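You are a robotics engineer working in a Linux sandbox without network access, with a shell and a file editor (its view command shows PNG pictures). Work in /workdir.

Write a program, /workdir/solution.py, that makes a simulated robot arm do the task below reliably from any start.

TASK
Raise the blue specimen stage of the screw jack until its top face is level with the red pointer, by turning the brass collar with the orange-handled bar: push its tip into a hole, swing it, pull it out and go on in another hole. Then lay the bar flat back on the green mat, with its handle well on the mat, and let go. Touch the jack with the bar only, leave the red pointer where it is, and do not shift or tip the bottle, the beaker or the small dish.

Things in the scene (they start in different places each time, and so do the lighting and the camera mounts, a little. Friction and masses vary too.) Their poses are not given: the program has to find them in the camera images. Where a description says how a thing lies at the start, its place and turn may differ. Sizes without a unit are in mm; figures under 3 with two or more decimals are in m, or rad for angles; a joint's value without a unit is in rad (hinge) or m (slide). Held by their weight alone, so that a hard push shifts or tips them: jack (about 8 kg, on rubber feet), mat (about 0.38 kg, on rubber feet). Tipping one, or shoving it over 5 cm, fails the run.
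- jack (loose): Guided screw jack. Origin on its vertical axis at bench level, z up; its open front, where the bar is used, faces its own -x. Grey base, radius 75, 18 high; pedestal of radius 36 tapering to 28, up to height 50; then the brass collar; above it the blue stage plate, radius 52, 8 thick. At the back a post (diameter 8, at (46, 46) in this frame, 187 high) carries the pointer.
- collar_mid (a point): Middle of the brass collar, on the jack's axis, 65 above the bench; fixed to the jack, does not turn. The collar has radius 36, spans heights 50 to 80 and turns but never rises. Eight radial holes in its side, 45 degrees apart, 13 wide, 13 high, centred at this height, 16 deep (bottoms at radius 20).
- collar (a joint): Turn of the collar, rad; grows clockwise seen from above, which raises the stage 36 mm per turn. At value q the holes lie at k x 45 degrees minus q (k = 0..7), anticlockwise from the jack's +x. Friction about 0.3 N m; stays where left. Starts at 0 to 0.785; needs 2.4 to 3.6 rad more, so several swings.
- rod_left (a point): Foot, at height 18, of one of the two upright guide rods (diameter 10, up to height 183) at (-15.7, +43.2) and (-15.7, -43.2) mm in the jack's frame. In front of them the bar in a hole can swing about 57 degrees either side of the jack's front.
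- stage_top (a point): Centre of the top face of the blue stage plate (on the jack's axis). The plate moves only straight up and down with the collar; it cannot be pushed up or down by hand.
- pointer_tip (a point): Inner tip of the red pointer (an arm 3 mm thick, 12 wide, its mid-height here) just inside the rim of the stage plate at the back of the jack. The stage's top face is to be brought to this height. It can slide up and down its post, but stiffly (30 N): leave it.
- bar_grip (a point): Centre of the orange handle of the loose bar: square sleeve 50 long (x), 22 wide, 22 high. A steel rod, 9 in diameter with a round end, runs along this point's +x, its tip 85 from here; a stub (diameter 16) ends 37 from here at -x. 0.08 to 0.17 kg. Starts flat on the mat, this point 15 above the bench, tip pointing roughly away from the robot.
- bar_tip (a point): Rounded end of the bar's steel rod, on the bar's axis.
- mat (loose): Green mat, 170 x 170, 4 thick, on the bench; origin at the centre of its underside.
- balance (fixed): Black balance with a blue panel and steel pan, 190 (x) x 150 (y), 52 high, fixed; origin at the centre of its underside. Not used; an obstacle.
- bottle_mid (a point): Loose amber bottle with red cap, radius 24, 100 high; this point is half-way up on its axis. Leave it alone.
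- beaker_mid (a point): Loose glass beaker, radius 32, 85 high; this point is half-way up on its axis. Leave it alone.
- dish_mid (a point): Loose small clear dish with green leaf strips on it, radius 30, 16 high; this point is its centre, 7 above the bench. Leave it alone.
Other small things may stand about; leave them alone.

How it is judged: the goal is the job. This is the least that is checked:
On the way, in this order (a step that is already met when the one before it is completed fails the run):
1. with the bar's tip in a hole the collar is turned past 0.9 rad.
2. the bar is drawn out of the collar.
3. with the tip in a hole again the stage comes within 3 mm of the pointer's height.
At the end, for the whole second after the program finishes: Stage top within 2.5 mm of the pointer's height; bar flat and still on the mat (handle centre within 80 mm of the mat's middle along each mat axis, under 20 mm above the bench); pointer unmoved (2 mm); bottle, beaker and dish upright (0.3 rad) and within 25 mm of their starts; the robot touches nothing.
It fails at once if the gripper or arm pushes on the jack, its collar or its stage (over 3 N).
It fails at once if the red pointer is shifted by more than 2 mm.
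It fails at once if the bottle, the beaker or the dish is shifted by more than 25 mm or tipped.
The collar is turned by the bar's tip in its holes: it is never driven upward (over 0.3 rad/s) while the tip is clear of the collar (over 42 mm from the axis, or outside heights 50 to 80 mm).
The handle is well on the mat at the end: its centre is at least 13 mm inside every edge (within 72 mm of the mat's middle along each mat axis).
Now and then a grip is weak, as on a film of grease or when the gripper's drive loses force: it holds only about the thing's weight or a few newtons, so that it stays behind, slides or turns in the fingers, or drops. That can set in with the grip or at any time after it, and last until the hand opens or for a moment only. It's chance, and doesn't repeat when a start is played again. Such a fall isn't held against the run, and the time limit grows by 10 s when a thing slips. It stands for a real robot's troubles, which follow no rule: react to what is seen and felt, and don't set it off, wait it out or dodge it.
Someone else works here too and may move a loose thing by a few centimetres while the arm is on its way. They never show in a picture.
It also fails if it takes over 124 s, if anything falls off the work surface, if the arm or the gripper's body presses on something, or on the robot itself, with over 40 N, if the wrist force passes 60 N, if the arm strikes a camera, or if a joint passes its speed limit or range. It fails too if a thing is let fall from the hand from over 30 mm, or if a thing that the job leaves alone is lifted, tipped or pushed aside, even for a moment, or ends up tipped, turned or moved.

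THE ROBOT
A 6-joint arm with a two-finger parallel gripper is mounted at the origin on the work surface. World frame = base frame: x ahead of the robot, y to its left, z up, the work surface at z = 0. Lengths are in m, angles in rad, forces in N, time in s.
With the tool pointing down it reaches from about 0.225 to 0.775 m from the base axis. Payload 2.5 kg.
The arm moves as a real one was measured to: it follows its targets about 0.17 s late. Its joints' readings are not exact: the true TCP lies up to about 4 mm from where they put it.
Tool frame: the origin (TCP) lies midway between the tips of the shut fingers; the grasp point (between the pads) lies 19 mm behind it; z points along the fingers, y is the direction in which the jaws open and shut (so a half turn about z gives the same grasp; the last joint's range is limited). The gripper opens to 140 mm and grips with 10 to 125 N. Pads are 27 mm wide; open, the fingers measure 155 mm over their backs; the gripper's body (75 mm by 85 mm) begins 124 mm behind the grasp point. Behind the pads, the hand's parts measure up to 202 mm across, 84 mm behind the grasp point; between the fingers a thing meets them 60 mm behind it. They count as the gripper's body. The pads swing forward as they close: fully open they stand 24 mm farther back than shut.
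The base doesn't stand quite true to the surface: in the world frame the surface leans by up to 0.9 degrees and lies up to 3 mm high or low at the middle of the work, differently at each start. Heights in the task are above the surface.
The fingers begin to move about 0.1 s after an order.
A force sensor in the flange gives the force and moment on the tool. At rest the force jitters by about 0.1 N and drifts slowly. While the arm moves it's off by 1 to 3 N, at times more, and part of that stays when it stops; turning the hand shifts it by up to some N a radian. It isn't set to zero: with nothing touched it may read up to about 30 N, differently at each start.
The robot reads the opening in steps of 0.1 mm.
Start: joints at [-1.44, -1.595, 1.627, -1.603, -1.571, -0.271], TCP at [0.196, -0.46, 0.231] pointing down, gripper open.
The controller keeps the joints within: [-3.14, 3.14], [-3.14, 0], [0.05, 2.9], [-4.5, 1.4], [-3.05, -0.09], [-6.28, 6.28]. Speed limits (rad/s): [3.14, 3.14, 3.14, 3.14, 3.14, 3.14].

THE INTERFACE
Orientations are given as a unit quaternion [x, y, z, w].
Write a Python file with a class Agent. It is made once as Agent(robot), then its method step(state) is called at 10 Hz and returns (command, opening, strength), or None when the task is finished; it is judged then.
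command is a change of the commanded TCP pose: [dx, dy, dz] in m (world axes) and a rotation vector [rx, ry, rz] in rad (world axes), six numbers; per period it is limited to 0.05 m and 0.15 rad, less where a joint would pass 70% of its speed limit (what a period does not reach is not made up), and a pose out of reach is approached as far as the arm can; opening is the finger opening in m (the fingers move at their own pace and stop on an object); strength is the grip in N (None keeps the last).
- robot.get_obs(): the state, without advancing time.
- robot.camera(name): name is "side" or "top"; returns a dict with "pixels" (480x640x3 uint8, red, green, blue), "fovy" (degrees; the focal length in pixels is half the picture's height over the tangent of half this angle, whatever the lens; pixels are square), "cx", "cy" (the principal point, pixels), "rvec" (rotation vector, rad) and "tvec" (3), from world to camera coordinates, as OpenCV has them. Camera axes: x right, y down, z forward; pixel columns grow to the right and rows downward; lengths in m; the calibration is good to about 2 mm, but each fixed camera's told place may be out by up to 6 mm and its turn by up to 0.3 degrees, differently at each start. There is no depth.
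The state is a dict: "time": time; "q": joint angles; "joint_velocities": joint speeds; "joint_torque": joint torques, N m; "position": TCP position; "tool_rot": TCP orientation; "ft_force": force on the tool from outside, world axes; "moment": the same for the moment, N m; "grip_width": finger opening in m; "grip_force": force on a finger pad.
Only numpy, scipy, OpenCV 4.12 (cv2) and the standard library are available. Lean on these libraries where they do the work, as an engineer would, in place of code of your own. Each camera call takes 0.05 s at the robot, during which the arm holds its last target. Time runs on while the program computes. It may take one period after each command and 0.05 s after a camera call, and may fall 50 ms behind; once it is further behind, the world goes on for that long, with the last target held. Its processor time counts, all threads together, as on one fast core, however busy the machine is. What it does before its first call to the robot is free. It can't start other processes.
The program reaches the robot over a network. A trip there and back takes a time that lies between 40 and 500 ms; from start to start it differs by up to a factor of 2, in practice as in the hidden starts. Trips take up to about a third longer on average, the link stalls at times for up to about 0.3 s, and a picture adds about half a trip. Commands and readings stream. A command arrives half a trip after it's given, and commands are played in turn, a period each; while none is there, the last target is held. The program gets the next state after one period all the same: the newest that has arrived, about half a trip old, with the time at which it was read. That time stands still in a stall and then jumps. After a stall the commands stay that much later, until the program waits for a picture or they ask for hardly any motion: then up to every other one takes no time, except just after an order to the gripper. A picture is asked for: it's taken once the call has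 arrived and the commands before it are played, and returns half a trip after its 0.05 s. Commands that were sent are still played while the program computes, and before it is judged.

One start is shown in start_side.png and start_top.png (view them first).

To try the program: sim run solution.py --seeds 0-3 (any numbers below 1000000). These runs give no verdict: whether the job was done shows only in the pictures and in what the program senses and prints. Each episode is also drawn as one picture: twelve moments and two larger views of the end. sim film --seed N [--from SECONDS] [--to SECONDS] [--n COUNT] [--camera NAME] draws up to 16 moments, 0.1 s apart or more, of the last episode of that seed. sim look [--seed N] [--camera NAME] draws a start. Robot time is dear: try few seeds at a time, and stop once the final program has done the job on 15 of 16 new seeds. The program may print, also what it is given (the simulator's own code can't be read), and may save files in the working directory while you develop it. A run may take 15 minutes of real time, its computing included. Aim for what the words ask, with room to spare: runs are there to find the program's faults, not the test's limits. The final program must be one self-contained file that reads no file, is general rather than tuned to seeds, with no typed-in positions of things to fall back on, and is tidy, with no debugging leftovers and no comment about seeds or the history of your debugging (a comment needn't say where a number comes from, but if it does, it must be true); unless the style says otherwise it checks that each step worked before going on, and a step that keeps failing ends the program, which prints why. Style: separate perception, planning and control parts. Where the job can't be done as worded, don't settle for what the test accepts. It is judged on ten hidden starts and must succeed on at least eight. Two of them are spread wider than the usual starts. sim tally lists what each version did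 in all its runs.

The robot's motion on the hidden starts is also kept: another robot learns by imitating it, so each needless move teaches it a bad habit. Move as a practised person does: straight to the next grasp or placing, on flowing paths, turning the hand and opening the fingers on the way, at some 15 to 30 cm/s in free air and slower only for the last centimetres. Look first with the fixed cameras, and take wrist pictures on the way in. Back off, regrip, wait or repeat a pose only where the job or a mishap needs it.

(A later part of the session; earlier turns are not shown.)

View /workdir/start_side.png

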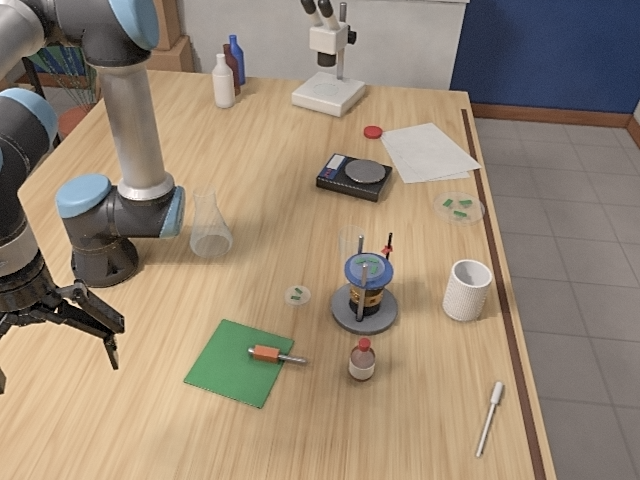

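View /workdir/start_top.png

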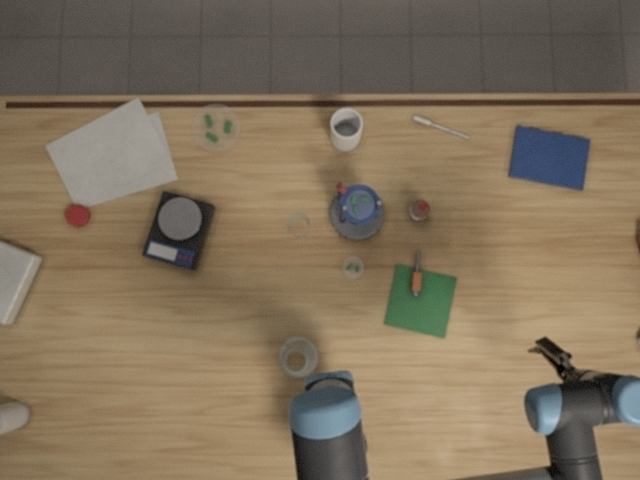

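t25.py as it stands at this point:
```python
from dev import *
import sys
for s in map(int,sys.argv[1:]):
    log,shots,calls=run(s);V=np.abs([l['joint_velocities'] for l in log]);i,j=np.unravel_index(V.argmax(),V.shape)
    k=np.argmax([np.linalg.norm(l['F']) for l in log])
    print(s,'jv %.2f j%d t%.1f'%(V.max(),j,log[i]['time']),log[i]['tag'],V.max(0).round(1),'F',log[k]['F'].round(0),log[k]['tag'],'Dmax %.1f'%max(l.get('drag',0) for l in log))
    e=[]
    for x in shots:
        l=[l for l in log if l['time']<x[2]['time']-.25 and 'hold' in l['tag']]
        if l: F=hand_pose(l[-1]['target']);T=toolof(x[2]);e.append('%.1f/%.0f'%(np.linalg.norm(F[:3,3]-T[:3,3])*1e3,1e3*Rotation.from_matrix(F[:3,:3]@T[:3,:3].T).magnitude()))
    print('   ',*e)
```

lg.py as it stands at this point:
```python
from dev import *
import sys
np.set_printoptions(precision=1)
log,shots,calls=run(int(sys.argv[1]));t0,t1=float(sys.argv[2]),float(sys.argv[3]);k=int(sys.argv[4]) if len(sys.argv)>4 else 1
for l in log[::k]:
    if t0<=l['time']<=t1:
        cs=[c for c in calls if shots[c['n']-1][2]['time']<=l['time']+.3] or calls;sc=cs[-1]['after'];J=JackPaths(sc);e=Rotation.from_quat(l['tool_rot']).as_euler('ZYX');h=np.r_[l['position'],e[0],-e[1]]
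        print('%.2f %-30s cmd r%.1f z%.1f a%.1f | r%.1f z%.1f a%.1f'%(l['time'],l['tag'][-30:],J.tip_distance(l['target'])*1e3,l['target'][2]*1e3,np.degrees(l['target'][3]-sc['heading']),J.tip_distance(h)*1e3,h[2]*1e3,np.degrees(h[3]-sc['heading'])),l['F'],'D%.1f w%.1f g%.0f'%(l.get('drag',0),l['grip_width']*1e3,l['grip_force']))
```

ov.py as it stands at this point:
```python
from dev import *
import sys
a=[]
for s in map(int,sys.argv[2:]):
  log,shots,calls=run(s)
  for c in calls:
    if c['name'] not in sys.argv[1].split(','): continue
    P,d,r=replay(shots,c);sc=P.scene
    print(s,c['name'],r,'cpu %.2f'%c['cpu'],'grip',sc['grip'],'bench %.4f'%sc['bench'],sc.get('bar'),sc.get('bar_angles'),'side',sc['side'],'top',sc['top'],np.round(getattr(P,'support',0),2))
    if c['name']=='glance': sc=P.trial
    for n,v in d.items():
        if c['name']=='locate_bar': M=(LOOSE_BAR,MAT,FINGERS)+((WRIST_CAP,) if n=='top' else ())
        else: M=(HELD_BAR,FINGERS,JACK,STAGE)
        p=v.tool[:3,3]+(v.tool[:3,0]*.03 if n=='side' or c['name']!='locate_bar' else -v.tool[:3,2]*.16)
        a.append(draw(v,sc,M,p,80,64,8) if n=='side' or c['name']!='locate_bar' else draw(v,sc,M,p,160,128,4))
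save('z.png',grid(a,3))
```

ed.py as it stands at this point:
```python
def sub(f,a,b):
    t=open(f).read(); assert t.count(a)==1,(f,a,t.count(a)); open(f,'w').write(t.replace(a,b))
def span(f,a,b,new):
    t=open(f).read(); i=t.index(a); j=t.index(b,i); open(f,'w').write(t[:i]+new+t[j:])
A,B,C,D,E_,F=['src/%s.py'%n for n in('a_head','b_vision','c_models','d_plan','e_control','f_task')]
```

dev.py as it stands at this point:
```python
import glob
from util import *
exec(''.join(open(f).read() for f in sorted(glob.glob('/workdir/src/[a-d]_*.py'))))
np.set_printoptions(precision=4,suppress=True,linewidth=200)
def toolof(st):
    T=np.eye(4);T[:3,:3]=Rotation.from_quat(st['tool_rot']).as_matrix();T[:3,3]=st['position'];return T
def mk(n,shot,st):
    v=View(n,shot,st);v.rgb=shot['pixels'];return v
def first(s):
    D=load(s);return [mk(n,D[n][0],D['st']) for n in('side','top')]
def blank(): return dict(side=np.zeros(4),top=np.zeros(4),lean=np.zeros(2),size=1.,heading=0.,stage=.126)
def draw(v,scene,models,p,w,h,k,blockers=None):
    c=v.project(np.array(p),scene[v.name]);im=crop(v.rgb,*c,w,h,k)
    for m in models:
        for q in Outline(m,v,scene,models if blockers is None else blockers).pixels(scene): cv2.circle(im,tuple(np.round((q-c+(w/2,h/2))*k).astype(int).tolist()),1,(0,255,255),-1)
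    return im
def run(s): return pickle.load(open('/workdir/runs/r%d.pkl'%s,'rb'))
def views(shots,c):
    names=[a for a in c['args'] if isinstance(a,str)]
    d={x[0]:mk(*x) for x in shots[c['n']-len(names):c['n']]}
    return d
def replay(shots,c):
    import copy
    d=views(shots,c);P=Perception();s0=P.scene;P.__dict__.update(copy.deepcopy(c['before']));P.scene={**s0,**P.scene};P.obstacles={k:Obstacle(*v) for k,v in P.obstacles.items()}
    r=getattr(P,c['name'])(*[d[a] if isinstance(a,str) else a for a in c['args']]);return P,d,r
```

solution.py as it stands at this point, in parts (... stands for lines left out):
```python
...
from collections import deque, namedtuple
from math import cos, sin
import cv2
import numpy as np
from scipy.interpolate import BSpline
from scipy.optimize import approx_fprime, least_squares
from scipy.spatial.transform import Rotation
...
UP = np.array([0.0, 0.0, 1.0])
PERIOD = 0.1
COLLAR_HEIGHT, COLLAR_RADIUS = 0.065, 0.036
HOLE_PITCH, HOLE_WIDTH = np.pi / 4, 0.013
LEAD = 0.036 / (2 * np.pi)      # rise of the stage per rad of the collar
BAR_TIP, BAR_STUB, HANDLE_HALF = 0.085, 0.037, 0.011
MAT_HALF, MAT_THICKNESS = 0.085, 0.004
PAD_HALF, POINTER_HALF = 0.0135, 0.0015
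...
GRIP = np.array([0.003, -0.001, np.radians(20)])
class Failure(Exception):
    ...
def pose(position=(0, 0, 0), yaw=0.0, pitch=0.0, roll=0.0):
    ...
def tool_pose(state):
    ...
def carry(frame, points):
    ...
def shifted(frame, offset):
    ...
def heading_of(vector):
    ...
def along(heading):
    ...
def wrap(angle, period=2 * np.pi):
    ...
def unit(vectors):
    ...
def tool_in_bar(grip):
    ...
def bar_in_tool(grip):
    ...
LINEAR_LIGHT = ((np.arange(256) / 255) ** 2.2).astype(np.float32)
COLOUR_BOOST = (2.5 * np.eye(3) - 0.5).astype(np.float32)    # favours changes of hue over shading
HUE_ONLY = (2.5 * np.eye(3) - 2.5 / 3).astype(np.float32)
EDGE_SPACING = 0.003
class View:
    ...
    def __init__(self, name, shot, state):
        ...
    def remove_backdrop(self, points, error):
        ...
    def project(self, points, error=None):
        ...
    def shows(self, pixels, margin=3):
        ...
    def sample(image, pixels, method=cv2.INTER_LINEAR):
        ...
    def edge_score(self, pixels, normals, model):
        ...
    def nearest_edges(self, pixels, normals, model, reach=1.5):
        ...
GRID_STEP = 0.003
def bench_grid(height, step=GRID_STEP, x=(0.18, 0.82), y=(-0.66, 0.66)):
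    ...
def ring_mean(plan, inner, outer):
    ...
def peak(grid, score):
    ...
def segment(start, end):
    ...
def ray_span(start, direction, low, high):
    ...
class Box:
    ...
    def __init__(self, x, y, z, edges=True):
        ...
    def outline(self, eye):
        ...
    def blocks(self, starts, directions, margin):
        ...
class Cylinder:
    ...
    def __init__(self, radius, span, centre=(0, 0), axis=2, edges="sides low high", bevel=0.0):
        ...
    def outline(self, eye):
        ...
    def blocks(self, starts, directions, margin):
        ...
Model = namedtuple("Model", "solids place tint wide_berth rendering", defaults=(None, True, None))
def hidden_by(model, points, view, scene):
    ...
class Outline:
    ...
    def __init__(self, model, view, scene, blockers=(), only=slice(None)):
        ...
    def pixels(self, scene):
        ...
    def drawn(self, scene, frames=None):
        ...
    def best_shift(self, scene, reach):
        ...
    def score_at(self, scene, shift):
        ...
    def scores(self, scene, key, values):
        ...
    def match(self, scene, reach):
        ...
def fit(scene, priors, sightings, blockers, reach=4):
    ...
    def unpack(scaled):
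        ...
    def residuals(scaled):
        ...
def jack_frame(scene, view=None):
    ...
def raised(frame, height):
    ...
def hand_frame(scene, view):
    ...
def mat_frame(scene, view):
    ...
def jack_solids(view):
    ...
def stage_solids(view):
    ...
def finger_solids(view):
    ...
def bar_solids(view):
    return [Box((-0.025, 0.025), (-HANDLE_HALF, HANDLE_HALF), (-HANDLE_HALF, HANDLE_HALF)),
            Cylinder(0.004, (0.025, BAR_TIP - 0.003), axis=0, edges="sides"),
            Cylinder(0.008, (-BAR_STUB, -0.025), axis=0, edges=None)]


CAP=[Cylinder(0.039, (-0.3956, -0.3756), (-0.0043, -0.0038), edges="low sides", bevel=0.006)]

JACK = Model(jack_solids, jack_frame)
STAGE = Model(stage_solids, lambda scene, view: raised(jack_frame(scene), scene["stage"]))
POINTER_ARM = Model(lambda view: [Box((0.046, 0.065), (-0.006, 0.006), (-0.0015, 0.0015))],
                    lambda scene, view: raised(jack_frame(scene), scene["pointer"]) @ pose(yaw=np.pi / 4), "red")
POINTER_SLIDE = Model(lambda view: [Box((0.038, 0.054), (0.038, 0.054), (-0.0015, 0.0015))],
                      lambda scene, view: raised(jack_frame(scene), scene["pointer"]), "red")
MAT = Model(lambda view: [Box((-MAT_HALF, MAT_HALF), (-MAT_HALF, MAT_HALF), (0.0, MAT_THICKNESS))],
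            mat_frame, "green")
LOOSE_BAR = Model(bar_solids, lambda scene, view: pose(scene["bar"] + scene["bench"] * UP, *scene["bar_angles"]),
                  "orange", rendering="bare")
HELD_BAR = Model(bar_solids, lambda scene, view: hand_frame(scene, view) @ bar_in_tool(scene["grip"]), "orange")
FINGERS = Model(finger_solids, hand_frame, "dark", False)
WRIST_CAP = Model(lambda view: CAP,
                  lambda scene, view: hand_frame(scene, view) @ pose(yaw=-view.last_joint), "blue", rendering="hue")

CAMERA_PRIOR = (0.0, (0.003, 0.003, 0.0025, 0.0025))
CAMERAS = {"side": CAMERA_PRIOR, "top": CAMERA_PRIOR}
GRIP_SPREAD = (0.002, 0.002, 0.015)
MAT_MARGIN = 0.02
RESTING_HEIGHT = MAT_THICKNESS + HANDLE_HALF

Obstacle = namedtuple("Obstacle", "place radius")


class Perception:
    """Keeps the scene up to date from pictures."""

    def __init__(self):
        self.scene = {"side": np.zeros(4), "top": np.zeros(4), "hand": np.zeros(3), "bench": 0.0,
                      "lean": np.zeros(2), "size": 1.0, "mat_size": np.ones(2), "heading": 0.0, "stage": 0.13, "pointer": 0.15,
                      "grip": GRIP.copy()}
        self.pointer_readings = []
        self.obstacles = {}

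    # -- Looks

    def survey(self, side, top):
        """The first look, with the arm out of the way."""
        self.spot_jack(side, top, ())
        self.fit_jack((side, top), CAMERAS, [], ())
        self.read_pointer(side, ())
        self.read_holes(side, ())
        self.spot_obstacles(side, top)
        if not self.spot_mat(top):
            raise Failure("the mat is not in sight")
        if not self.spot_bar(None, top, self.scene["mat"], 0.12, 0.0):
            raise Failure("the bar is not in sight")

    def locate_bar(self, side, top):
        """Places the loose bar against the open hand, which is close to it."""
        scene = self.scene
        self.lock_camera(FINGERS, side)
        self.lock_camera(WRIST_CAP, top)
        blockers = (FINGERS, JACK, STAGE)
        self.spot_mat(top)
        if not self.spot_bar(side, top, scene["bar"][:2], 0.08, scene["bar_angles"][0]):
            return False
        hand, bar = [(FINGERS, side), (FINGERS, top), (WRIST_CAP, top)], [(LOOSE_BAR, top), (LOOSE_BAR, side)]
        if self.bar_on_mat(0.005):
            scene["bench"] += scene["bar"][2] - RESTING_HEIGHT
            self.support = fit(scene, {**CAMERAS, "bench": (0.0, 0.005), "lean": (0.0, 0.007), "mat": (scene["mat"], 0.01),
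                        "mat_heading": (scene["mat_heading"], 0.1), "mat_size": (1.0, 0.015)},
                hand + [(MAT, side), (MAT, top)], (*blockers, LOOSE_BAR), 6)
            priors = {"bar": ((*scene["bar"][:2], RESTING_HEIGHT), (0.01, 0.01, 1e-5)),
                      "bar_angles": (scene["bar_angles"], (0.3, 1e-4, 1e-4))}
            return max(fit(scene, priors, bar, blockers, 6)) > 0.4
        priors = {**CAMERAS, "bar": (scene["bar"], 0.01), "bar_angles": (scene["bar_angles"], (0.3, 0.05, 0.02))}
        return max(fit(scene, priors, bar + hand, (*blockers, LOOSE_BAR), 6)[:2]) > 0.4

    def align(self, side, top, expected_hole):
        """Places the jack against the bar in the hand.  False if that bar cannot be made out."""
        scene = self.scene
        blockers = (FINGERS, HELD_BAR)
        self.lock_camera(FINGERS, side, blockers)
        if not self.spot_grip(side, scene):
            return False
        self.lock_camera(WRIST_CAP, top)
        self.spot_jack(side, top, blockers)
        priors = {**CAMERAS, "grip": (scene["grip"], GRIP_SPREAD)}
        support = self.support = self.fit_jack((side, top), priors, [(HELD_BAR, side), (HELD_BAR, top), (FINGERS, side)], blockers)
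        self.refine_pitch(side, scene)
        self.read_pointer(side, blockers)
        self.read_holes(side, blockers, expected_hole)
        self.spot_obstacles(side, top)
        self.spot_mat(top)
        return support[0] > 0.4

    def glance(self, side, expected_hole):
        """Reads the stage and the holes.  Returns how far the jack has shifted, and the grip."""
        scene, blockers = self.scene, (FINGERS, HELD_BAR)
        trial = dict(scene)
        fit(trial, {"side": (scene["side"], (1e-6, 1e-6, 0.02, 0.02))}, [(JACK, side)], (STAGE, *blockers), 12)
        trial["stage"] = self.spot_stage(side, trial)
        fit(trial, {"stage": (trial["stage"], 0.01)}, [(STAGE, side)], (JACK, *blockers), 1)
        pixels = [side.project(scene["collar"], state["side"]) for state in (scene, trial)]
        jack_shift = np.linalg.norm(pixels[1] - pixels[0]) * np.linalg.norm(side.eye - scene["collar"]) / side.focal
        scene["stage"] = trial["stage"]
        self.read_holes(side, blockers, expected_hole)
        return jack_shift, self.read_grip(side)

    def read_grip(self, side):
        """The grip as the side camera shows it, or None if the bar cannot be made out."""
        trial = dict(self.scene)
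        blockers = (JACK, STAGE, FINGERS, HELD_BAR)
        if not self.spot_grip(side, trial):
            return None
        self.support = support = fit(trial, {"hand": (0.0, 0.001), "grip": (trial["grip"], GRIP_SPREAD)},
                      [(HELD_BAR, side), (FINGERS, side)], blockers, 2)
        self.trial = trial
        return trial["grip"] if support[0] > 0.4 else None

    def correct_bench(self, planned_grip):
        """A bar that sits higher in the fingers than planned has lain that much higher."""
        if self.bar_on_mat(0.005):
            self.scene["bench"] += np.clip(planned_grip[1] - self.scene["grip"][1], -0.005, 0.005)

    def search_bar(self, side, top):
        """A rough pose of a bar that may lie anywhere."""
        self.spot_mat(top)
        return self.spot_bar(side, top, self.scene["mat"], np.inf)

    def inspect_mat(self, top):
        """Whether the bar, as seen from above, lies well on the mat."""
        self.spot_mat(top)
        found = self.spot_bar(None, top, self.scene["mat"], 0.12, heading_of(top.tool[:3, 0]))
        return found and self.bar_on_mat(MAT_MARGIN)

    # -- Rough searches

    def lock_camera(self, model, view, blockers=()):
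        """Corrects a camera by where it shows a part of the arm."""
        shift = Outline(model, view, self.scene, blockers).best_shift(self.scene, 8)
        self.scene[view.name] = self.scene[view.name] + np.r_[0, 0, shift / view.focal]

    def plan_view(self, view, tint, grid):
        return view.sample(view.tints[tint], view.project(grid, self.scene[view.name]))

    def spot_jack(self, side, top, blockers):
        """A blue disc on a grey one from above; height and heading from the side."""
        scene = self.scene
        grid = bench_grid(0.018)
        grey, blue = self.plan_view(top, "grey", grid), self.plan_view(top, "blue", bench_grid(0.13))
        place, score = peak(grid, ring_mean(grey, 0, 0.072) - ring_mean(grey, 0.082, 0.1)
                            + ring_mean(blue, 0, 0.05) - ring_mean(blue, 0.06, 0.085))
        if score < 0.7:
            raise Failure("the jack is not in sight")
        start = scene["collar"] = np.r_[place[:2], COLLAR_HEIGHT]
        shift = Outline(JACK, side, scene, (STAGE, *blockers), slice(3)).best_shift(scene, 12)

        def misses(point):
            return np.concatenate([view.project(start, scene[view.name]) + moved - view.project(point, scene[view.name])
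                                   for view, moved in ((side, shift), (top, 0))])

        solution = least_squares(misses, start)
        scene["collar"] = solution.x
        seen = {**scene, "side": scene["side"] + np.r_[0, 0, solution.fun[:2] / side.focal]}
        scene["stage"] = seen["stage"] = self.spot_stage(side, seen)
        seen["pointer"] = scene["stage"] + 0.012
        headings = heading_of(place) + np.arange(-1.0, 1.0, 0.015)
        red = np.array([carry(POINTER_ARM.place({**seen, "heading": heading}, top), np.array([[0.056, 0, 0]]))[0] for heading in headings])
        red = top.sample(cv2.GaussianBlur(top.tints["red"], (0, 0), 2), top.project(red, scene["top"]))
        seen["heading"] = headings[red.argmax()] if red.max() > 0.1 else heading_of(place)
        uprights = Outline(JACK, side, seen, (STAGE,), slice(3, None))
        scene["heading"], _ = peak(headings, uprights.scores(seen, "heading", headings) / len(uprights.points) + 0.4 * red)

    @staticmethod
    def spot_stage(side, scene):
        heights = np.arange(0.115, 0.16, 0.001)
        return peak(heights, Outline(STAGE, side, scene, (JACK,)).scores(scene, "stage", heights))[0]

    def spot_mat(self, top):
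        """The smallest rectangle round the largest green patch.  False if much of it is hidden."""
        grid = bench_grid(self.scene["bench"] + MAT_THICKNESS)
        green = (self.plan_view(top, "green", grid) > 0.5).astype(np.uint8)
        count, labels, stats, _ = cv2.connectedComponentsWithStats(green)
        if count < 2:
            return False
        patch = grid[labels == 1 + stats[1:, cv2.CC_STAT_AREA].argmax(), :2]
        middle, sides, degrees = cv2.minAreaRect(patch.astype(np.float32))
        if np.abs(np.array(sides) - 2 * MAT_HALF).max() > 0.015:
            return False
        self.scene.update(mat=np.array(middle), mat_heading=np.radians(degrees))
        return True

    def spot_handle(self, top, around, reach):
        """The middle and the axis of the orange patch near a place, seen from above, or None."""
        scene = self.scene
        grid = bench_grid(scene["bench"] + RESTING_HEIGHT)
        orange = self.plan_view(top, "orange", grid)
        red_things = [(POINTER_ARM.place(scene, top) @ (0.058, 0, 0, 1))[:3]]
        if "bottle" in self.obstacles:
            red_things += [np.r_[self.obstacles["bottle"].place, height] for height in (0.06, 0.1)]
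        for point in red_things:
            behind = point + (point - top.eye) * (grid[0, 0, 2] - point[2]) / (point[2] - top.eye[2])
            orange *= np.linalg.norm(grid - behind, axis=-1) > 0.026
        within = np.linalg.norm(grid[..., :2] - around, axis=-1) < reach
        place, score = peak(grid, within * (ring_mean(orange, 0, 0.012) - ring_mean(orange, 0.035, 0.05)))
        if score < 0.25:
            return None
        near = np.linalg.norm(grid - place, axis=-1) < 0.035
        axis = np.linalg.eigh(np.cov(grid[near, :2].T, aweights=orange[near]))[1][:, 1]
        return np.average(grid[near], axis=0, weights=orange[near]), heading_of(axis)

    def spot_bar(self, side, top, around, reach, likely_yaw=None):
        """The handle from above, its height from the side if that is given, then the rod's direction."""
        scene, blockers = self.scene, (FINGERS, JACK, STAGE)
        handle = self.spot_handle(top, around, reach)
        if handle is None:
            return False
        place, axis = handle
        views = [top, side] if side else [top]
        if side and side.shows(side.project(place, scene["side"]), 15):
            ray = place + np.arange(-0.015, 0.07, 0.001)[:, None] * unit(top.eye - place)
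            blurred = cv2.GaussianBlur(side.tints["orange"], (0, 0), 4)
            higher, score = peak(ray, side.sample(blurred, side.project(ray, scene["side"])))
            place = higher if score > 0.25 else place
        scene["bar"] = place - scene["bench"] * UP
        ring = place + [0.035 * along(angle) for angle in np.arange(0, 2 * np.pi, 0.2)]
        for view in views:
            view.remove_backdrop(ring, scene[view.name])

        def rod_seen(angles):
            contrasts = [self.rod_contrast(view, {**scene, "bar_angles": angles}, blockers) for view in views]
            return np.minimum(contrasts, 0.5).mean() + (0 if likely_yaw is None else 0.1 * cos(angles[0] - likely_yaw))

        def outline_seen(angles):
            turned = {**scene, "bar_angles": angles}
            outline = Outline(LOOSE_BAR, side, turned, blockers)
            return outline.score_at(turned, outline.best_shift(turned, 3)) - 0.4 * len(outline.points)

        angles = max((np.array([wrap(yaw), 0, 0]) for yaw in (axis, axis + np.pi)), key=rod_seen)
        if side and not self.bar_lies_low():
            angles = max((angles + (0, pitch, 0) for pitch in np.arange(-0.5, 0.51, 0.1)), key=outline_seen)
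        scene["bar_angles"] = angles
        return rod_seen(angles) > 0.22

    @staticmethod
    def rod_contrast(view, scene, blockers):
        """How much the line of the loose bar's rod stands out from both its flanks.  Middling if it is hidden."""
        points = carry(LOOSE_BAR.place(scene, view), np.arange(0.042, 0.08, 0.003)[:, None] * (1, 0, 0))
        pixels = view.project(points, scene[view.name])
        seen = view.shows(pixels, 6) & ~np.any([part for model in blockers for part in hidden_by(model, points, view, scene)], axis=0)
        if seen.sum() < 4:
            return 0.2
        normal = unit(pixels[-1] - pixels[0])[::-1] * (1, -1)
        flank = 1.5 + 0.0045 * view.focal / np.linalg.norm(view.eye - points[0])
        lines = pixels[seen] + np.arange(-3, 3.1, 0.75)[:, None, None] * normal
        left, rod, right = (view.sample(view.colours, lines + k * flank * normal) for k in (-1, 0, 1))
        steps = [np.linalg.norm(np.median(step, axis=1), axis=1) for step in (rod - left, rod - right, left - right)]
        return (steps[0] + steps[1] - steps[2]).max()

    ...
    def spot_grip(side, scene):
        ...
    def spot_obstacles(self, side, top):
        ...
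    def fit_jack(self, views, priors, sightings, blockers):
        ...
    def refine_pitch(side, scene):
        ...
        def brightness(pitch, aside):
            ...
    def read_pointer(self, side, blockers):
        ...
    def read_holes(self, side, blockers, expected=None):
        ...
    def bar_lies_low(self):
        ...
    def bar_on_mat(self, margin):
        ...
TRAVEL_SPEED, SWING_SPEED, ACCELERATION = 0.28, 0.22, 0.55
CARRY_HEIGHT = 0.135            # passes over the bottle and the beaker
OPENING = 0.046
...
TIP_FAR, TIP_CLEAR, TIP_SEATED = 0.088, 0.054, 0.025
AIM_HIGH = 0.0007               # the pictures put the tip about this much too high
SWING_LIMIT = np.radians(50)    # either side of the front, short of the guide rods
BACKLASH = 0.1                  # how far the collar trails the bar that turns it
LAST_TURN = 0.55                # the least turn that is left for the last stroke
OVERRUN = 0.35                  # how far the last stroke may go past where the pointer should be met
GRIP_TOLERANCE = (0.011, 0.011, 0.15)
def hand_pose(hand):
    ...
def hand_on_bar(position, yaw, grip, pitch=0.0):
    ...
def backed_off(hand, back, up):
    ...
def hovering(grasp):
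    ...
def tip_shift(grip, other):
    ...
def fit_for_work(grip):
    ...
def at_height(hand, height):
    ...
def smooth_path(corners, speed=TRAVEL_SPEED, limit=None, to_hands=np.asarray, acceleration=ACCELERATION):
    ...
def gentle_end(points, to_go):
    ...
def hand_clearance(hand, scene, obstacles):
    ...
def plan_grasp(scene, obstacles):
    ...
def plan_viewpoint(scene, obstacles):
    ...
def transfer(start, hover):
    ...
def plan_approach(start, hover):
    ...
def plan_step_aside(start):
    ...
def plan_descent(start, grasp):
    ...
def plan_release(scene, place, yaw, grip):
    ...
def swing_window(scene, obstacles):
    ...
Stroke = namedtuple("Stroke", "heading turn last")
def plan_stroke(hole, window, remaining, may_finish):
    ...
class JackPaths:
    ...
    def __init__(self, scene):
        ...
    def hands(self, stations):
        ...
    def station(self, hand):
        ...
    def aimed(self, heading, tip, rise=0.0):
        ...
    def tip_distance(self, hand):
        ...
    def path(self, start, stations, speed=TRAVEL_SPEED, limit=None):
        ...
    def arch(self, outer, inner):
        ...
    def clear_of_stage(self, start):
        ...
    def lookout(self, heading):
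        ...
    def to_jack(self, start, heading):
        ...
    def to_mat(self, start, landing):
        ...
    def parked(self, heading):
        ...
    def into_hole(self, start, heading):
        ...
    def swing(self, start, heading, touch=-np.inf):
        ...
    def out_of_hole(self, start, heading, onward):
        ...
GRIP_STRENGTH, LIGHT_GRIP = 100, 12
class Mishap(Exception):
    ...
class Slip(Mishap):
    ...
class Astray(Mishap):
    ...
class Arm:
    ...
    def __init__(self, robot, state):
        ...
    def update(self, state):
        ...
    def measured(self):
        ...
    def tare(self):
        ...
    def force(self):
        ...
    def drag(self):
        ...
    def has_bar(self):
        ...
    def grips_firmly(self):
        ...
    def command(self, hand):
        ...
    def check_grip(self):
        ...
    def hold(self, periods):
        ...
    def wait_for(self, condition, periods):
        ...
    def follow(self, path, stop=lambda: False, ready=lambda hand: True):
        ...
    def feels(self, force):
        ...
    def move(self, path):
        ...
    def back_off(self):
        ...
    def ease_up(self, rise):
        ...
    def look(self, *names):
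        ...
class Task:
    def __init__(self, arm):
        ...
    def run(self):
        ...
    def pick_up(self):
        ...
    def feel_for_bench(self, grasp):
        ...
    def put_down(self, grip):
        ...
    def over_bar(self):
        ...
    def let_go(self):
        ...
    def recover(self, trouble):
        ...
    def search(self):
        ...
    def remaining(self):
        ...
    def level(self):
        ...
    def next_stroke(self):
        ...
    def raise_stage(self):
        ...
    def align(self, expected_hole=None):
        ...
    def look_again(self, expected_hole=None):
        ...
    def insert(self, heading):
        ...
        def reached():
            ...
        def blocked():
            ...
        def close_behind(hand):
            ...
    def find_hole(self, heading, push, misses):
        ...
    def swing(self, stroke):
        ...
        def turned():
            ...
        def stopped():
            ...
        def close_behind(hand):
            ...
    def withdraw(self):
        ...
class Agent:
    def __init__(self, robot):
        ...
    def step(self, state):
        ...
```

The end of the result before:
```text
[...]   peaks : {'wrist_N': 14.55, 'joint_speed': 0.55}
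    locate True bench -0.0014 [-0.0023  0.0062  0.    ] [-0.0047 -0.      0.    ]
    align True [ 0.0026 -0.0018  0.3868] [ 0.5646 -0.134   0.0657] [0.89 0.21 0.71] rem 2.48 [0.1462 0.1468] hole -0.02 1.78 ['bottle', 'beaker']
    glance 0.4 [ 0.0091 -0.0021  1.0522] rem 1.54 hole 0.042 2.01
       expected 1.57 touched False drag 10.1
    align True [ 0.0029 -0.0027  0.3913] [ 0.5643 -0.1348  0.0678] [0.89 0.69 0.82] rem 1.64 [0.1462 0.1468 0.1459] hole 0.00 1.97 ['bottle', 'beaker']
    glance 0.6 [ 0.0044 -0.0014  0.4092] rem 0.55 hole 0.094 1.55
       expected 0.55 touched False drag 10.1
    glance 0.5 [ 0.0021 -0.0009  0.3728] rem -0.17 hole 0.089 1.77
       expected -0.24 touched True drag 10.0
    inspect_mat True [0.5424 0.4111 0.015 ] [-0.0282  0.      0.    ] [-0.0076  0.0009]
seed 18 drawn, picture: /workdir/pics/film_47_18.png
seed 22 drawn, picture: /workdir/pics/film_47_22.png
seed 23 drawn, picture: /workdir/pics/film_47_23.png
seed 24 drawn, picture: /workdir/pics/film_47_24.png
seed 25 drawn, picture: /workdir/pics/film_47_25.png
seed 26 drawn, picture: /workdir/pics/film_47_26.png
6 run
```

```bash
cd /workdir && python3 t25.py 25 22 18| grep jv; python3 lg.py 25 8.5 13 2 | cut -c1-140;  python3 lg.py 25 39 42 2 | cut -c1-140; python3 ov.py glance 26 >/dev/null; python3 lg.py 22 8.5 20 3 | cut -c1-140
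```

View /workdir/z.png

```text
25 jv 1.69 j5 t20.8 raise_stage/withdraw/follow [1.1 0.5 0.7 0.7 0.8 1.7] F [-10.   0.  37.] put_down/let_go/follow Dmax 13.1
22 jv 1.59 j5 t26.9 raise_stage/withdraw/follow [1.2 0.6 0.6 0.6 0.6 1.6] F [ -4. -16.  -1.] raise_stage/withdraw/follow Dmax 14.8
18 jv 1.97 j5 t22.8 raise_stage/withdraw/follow [1.4 0.6 0.6 0.8 0.7 2. ] F [ -4. -15.   1.] raise_stage/withdraw/follow Dmax 14.0
8.66 pick_up/hold                   cmd r192.3 z12.8 a-72.8 | r193.2 z15.1 a-72.8 [-0.5  0.6  0.6] D-0.1 w46.0 g0
8.85 pick_up/wait_for               cmd r192.3 z12.8 a-72.8 | r192.6 z13.5 a-72.8 [-0.2  0.6 -0.4] D-0.0 w46.0 g0
9.06 raise_stage/move/follow        cmd r192.3 z15.5 a-72.8 | r192.3 z13.0 a-72.8 [-2.  -2.5 13. ] D1.7 w18.7 g58
9.24 raise_stage/move/follow        cmd r192.0 z36.5 a-72.8 | r192.2 z13.4 a-72.9 [-0.6 -0.5  6.9] D0.3 w16.5 g99
9.44 recover/look/hold              cmd r192.0 z36.5 a-72.8 | r192.3 z13.0 a-72.9 [-0.1  0.7  1.8] D-0.4 w21.2 g15
10.14 raise_stage/move/follow        cmd r191.9 z47.1 a-72.7 | r192.1 z36.2 a-72.8 [-0.4 -0.1 -0.3] D-0.0 w15.8 g104
10.35 raise_stage/move/follow        cmd r190.0 z78.5 a-72.1 | r192.1 z36.4 a-72.7 [-0.7 -0.4 -0.2] D-0.0 w15.8 g103
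10.56 raise_stage/move/follow        cmd r179.4 z117.7 a-68.5 | r192.0 z42.5 a-72.7 [-0.2 -1.4 -1.9] D-0.1 w15.8 g103
10.74 raise_stage/move/follow        cmd r155.5 z133.9 a-59.7 | r191.2 z62.5 a-72.4 [-0.3 -0.6  0.4] D-0.1 w15.8 g103
10.96 raise_stage/move/follow        cmd r129.7 z135.0 a-49.5 | r184.2 z102.3 a-70.1 [-1.1  0.9  0.4] D-0.2 w15.8 g104
11.15 raise_stage/move/follow        cmd r111.4 z135.0 a-39.1 | r167.4 z127.2 a-64.2 [-0.5  0.3  0.8] D-0.1 w15.8 g104
11.35 raise_stage/move/follow        cmd r101.4 z135.0 a-28.7 | r142.5 z135.1 a-54.9 [ 0.2 -0.6  0.4] D0.2 w15.8 g104
11.55 raise_stage/move/follow        cmd r96.7 z135.0 a-18.6 | r121.6 z136.0 a-45.4 [0.9 0.3 0.5] D-0.0 w15.8 g104
11.75 raise_stage/move/follow        cmd r95.6 z133.6 a-9.0 | r106.8 z136.0 a-35.1 [0.1 0.3 1.2] D-0.0 w15.8 g104
11.95 raise_stage/move/follow        cmd r92.2 z121.4 a0.4 | r98.8 z135.8 a-24.9 [0.5 0.7 0.4] D0.0 w15.8 g104
12.15 raise_stage/move/follow        cmd r87.9 z105.7 a7.5 | r95.5 z135.4 a-15.0 [ 0.3  0.7 -0.4] D0.1 w15.8 g104
12.32 raise_stage/move/follow        cmd r85.4 z96.4 a10.9 | r93.7 z131.2 a-7.0 [-1.   0.9 -0.6] D0.1 w15.8 g104
12.56 raise_stage/align/look/hold    cmd r85.0 z95.2 a11.4 | r89.5 z115.4 a3.4 [ 0.4 -0.7  0.6] D0.4 w15.8 g104
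12.72 raise_stage/insert/follow      cmd r84.2 z94.2 a11.8 | r87.0 z104.4 a8.2 [0. 0. 0.] D0.0 w15.8 g104
39.03 put_down/move/follow           cmd r229.0 z38.7 a-1.1 | r216.7 z110.0 a-1.0 [-0.4  1.4  0.5] D-0.3 w15.8 g104
39.23 put_down/move/follow           cmd r229.1 z28.9 a-1.1 | r225.8 z78.2 a-1.0 [-0.7  1.   0.1] D-0.0 w15.8 g104
39.44 put_down/follow                cmd r229.2 z22.5 a-1.1 | r228.2 z54.0 a-1.1 [0.2 1.4 0.5] D0.1 w15.8 g104
39.62 put_down/follow                cmd r229.2 z18.4 a-1.1 | r228.8 z40.3 a-1.1 [0.4 1.  0.3] D0.1 w15.8 g104
39.84 put_down/follow                cmd r229.2 z15.7 a-1.1 | r229.1 z28.9 a-1.1 [-1.2  0.4 -0.3] D0.1 w15.8 g104
40.00 put_down/follow                cmd r229.2 z14.6 a-1.1 | r229.2 z23.7 a-1.1 [-0.1  0.7 -0.2] D0.0 w15.8 g104
40.21 put_down/follow                cmd r229.2 z13.6 a-1.1 | r229.2 z19.0 a-1.1 [-0.5  1.2  0.3] D0.2 w15.8 g104
40.44 put_down/let_go/hold           cmd r229.2 z13.6 a-1.1 | r228.6 z17.5 a-1.1 [-6.4  0.8 22.6] D0.3 w15.8 g106
40.64 put_down/let_go/hold           cmd r229.2 z13.6 a-1.1 | r228.3 z17.3 a-1.1 [-8.9  0.5 33. ] D0.3 w15.8 g107
40.83 put_down/let_go/follow         cmd r231.0 z21.4 a-1.1 | r228.6 z15.8 a-1.1 [-0.1  1.2  0.6] D0.1 w27.8 g0
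41.02 put_down/let_go/follow         cmd r237.8 z43.4 a-1.1 | r229.2 z13.7 a-1.1 [-0.4  0.6  1.1] D0.1 w46.0 g0
41.24 put_down/let_go/follow         cmd r247.1 z62.7 a-1.1 | r229.8 z16.5 a-1.1 [-0.2  0.2  0.7] D0.1 w46.0 g0
41.44 put_down/let_go/follow         cmd r250.7 z68.6 a-1.1 | r233.6 z30.9 a-1.1 [0.3 0.6 0.4] D0.1 w46.0 g0
41.63 look/hold                      cmd r250.7 z68.6 a-1.1 | r241.4 z51.8 a-1.1 [0.  0.8 0.5] D0.0 w46.0 g0
8.59 pick_up/wait_for               cmd r269.5 z14.1 a-25.9 | r269.7 z14.5 a-25.9 [-0.1 -0.1 -0.6] D-0.1 w46.0 g0
8.89 raise_stage/move/follow        cmd r269.5 z24.9 a-25.9 | r269.4 z14.7 a-25.9 [-2.7 -0.2  6.1] D0.1 w15.9 g99
9.18 raise_stage/move/follow        cmd r265.8 z80.9 a-25.3 | r269.4 z14.8 a-25.9 [-0.1  1.2  2.3] D-0.6 w15.9 g99
9.49 recover/look/hold              cmd r260.5 z104.3 a-24.6 | r269.4 z30.1 a-25.8 [ 1.2  1.7 -3.1] D0.0 w20.1 g30
10.27 recover/put_down/move/follow   cmd r263.2 z80.9 a-24.6 | r260.6 z104.1 a-24.6 [ 0.1 -0.  -0.4] D-0.0 w20.1 g30
10.57 recover/put_down/move/follow   cmd r266.6 z50.2 a-24.6 | r260.9 z100.3 a-24.5 [-0.5 -1.   0.6] D0.2 w20.1 g30
10.87 recover/put_down/move/follow   cmd r268.4 z34.2 a-24.6 | r264.1 z70.5 a-24.4 [-1.2 -0.7 -0.2] D-0.0 w20.1 g30
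11.19 recover/put_down/follow        cmd r269.3 z25.8 a-24.6 | r267.0 z45.3 a-24.4 [-0.6  0.5 -0.3] D-0.1 w20.1 g30
11.49 recover/put_down/follow        cmd r269.8 z21.4 a-24.6 | r268.3 z33.4 a-24.4 [ 0.1  0.  -0.2] D-0.1 w20.1 g30
11.78 recover/put_down/follow        cmd r270.1 z19.3 a-24.6 | r269.0 z27.1 a-24.4 [ 0.4 -0.9 -0.2] D0.1 w20.1 g30
12.07 recover/put_down/let_go/hold   cmd r270.1 z19.3 a-24.6 | r269.4 z23.8 a-24.4 [-0.9 -1.4  0.4] D0.1 w20.1 g30
12.39 recover/put_down/let_go/follow cmd r273.0 z27.2 a-24.6 | r269.5 z22.8 a-24.4 [-0.7 -0.9  1.3] D-0.0 w40.4 g0
12.69 recover/put_down/let_go/follow cmd r292.3 z60.7 a-24.6 | r270.0 z24.1 a-24.4 [-0.2 -0.5  0.3] D0.1 w46.0 g0
12.99 recover/put_down/let_go/follow cmd r304.1 z74.3 a-24.6 | r279.5 z44.6 a-24.4 [0.1 0.1 1.1] D-0.0 w46.0 g0
13.28 pick_up/move/follow            cmd r303.6 z69.1 a-24.6 | r298.0 z71.5 a-24.4 [-0.8 -0.3  1.5] D-0.0 w46.0 g0
13.59 pick_up/follow                 cmd r302.2 z67.3 a-24.5 | r303.1 z75.3 a-24.4 [0. 0. 0.] D0.0 w46.0 g0
14.92 pick_up/follow                 cmd r287.6 z45.7 a-24.1 | r302.9 z72.2 a-24.4 [-0.2 -0.3 -0.4] D0.1 w46.0 g0
15.22 pick_up/follow                 cmd r279.6 z30.0 a-23.9 | r295.0 z57.5 a-24.3 [ 1.1 -0.4 -0.5] D0.1 w46.0 g0
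15.51 pick_up/follow                 cmd r276.0 z21.2 a-23.9 | r283.6 z38.0 a-24.0 [-0.1  0.4 -0.2] D0.1 w46.0 g0
15.81 pick_up/follow                 cmd r274.2 z16.4 a-23.9 | r277.8 z25.7 a-23.9 [ 1.  -0.6 -0.3] D0.3 w46.0 g0
16.11 pick_up/follow                 cmd r273.3 z13.8 a-23.9 | r275.2 z19.1 a-23.9 [ 0.3 -0.1 -0.5] D0.1 w46.0 g0
16.42 pick_up/hold                   cmd r273.2 z13.4 a-23.9 | r273.8 z15.2 a-23.9 [ 0.7  0.7 -0.7] D0.0 w46.0 g0
16.70 pick_up/wait_for               cmd r273.2 z13.4 a-23.9 | r273.2 z13.6 a-23.9 [ 0.   0.1 -0. ] D0.1 w32.0 g0
17.01 raise_stage/move/follow        cmd r272.8 z37.5 a-23.8 | r273.0 z14.0 a-23.9 [-2.2 -0.7  7.3] D0.4 w16.1 g100
17.31 raise_stage/move/follow        cmd r264.4 z103.6 a-22.6 | r273.2 z19.1 a-23.8 [ 0.5 -0.1 -2.1] D0.2 w16.1 g99
17.61 raise_stage/move/follow        cmd r219.7 z134.5 a-16.1 | r270.9 z62.1 a-23.5 [ 1.7 -0.1 -2. ] D0.1 w16.1 g99
17.91 raise_stage/move/follow        cmd r162.4 z135.0 a-7.0 | r249.7 z119.3 a-20.5 [ 0.4  0.3 -0.5] D-0.2 w16.1 g99
18.18 raise_stage/move/follow        cmd r117.3 z135.0 a2.2 | r200.2 z134.0 a-13.2 [-1.6 -0.  -1.1] D-0.1 w16.1 g99
18.51 raise_stage/move/follow        cmd r99.4 z132.9 a11.4 | r143.9 z134.6 a-3.8 [ 2.3 -0.4 -0.7] D-0.2 w16.1 g99
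18.82 raise_stage/move/follow        cmd r90.8 z108.7 a18.5 | r107.6 z134.5 a5.6 [ 2.5  0.3 -1.6] D-0.5 w16.1 g99
19.12 raise_stage/move/follow        cmd r88.0 z95.9 a20.7 | r94.1 z124.3 a14.3 [ 0.7 -2.7 -0.9] D-0.1 w16.1 g99
19.42 raise_stage/insert/follow      cmd r86.3 z94.1 a20.9 | r90.4 z108.6 a18.4 [0. 0. 0.] D0.0 w16.1 g99
```

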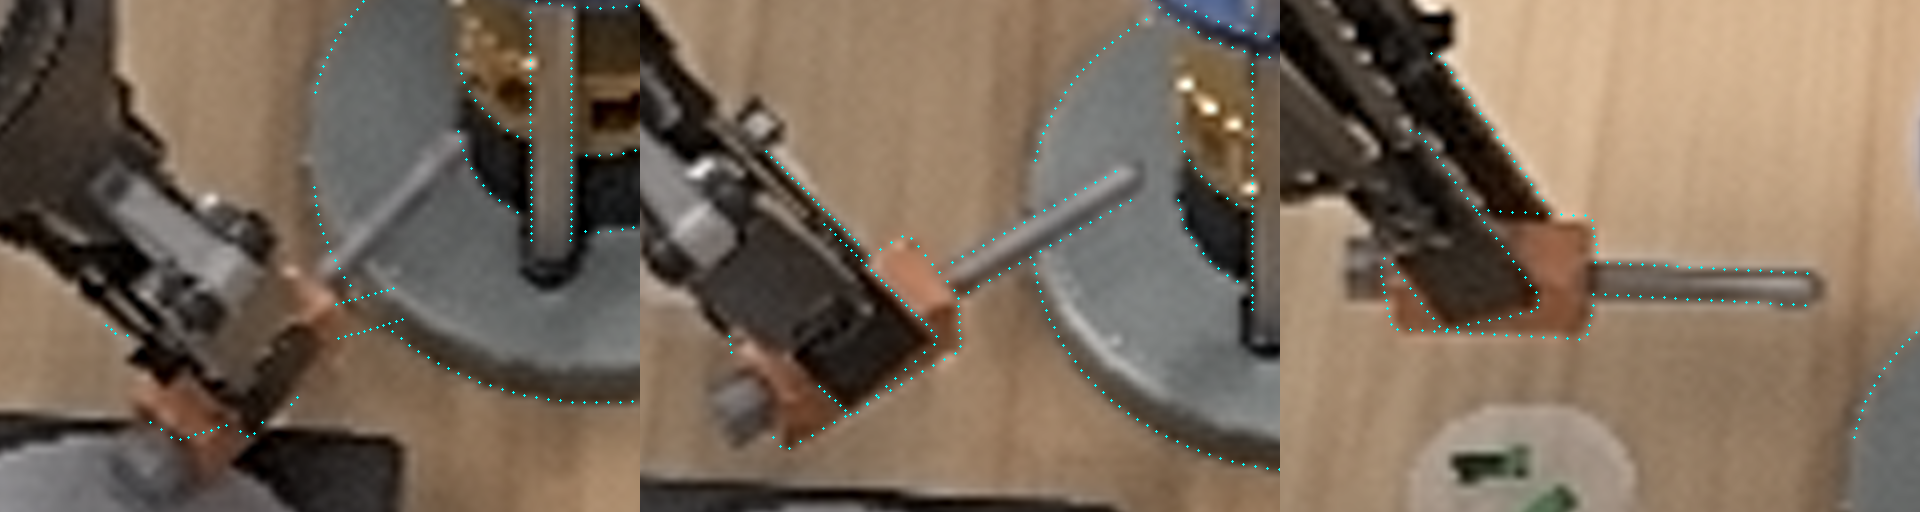

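```bash
cd /workdir && python3 - <<'E'
from ed import *
sub(C,'''    def rod_contrast(view, scene, blockers):
        """How much the line of the loose bar's rod stands out from both its flanks.  Middling if it is hidden."""
        points = carry(LOOSE_BAR.place(scene, view),''','''    def rod_contrast(bar, view, scene, blockers):
        """How much the line of the bar's rod stands out from both its flanks.  Middling if it is hidden."""
        points = carry(bar.place(scene, view),''')
sub(C,"self.rod_contrast(view,","self.rod_contrast(LOOSE_BAR, view,")
E
cat > t37.py <<'E'
from dev import *
for s in(5,6,7,8,9,10,11,13,14,18,22,23,24,25,26):
    log,shots,calls=run(s);out=[]
    for c in calls:
        if c['name'] in('glance',):
            v=views(shots,c)['side'];sc=c['before']['scene']
            out.append('/'.join('%.2f'%Perception.rod_contrast(HELD_BAR,v,{**sc,'grip':sc['grip']+(0,0,p)},(FINGERS,STAGE)) for p in(0,.25,.5)))
    al=[c for c in calls if c['name']=='align'][0]
    print(s,*out,sep='  ',end='   ');print(((al['after']['collar']-calls[0]['after']['collar'])*1e3).round(),((al['after']['mat']-calls[0]['after']['mat'])*1e3).round())
E
python3 t37.py
```

```text
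5  2.66/1.13/0.05  2.52/1.37/0.12  2.67/0.22/0.06  2.51/0.12/0.02   [3. 8. 0.] [3. 8.]
6  0.73/0.50/0.06  0.87/0.10/0.07   [-1.  9. -2.] [-1.  9.]
7  0.88/0.33/0.10  1.78/0.38/0.09  2.78/0.20/0.18   [ 2.  9. -2.] [-2.  9.]
8  1.29/0.62/0.20  1.49/0.65/0.10  1.30/0.13/0.11   [ 2.  8. -0.] [-2. 11.]
9  1.44/1.13/0.32  2.13/1.48/0.21  1.94/1.27/0.10   [0. 1. 2.] [0. 2.]
10  1.03/0.72/0.08  1.03/0.79/0.04  1.40/0.81/0.05   [ 1.  9. -3.] [-0. 11.]
11  0.88/0.20/0.03  0.44/0.06/0.04  1.84/0.34/0.08   [ 3. 11.  0.] [ 3. 11.]
13  1.86/1.44/0.07  1.76/0.88/0.04   [-0.  7. -0.] [-1.  7.]
14  2.53/1.06/0.12  2.06/0.14/0.02   [ 3. 11. -1.] [5. 9.]
18  0.68/0.53/0.04  0.82/0.44/0.10   [2. 1. 1.] [2. 1.]
22  1.90/0.69/0.13  1.92/0.66/0.11  0.57/0.36/0.08  1.55/0.73/0.07   [ 1.  8. -1.] [2. 8.]
23  3.84/0.56/0.28  2.80/0.31/0.09  1.02/0.23/0.13   [ 5. 15. -0.] [ 4. 18.]
24  1.94/1.35/0.21  2.03/1.52/0.20  2.13/1.27/0.03   [4. 5. 6.] [6. 3.]
25  1.85/0.51/0.20  1.08/0.47/0.17  1.40/0.57/0.03   [ 1.  7. -4.] [0. 9.]
26  0.75/0.60/0.51  0.95/0.69/0.11  1.15/0.67/0.08   [5. 7. 2.] [6. 8.]
```

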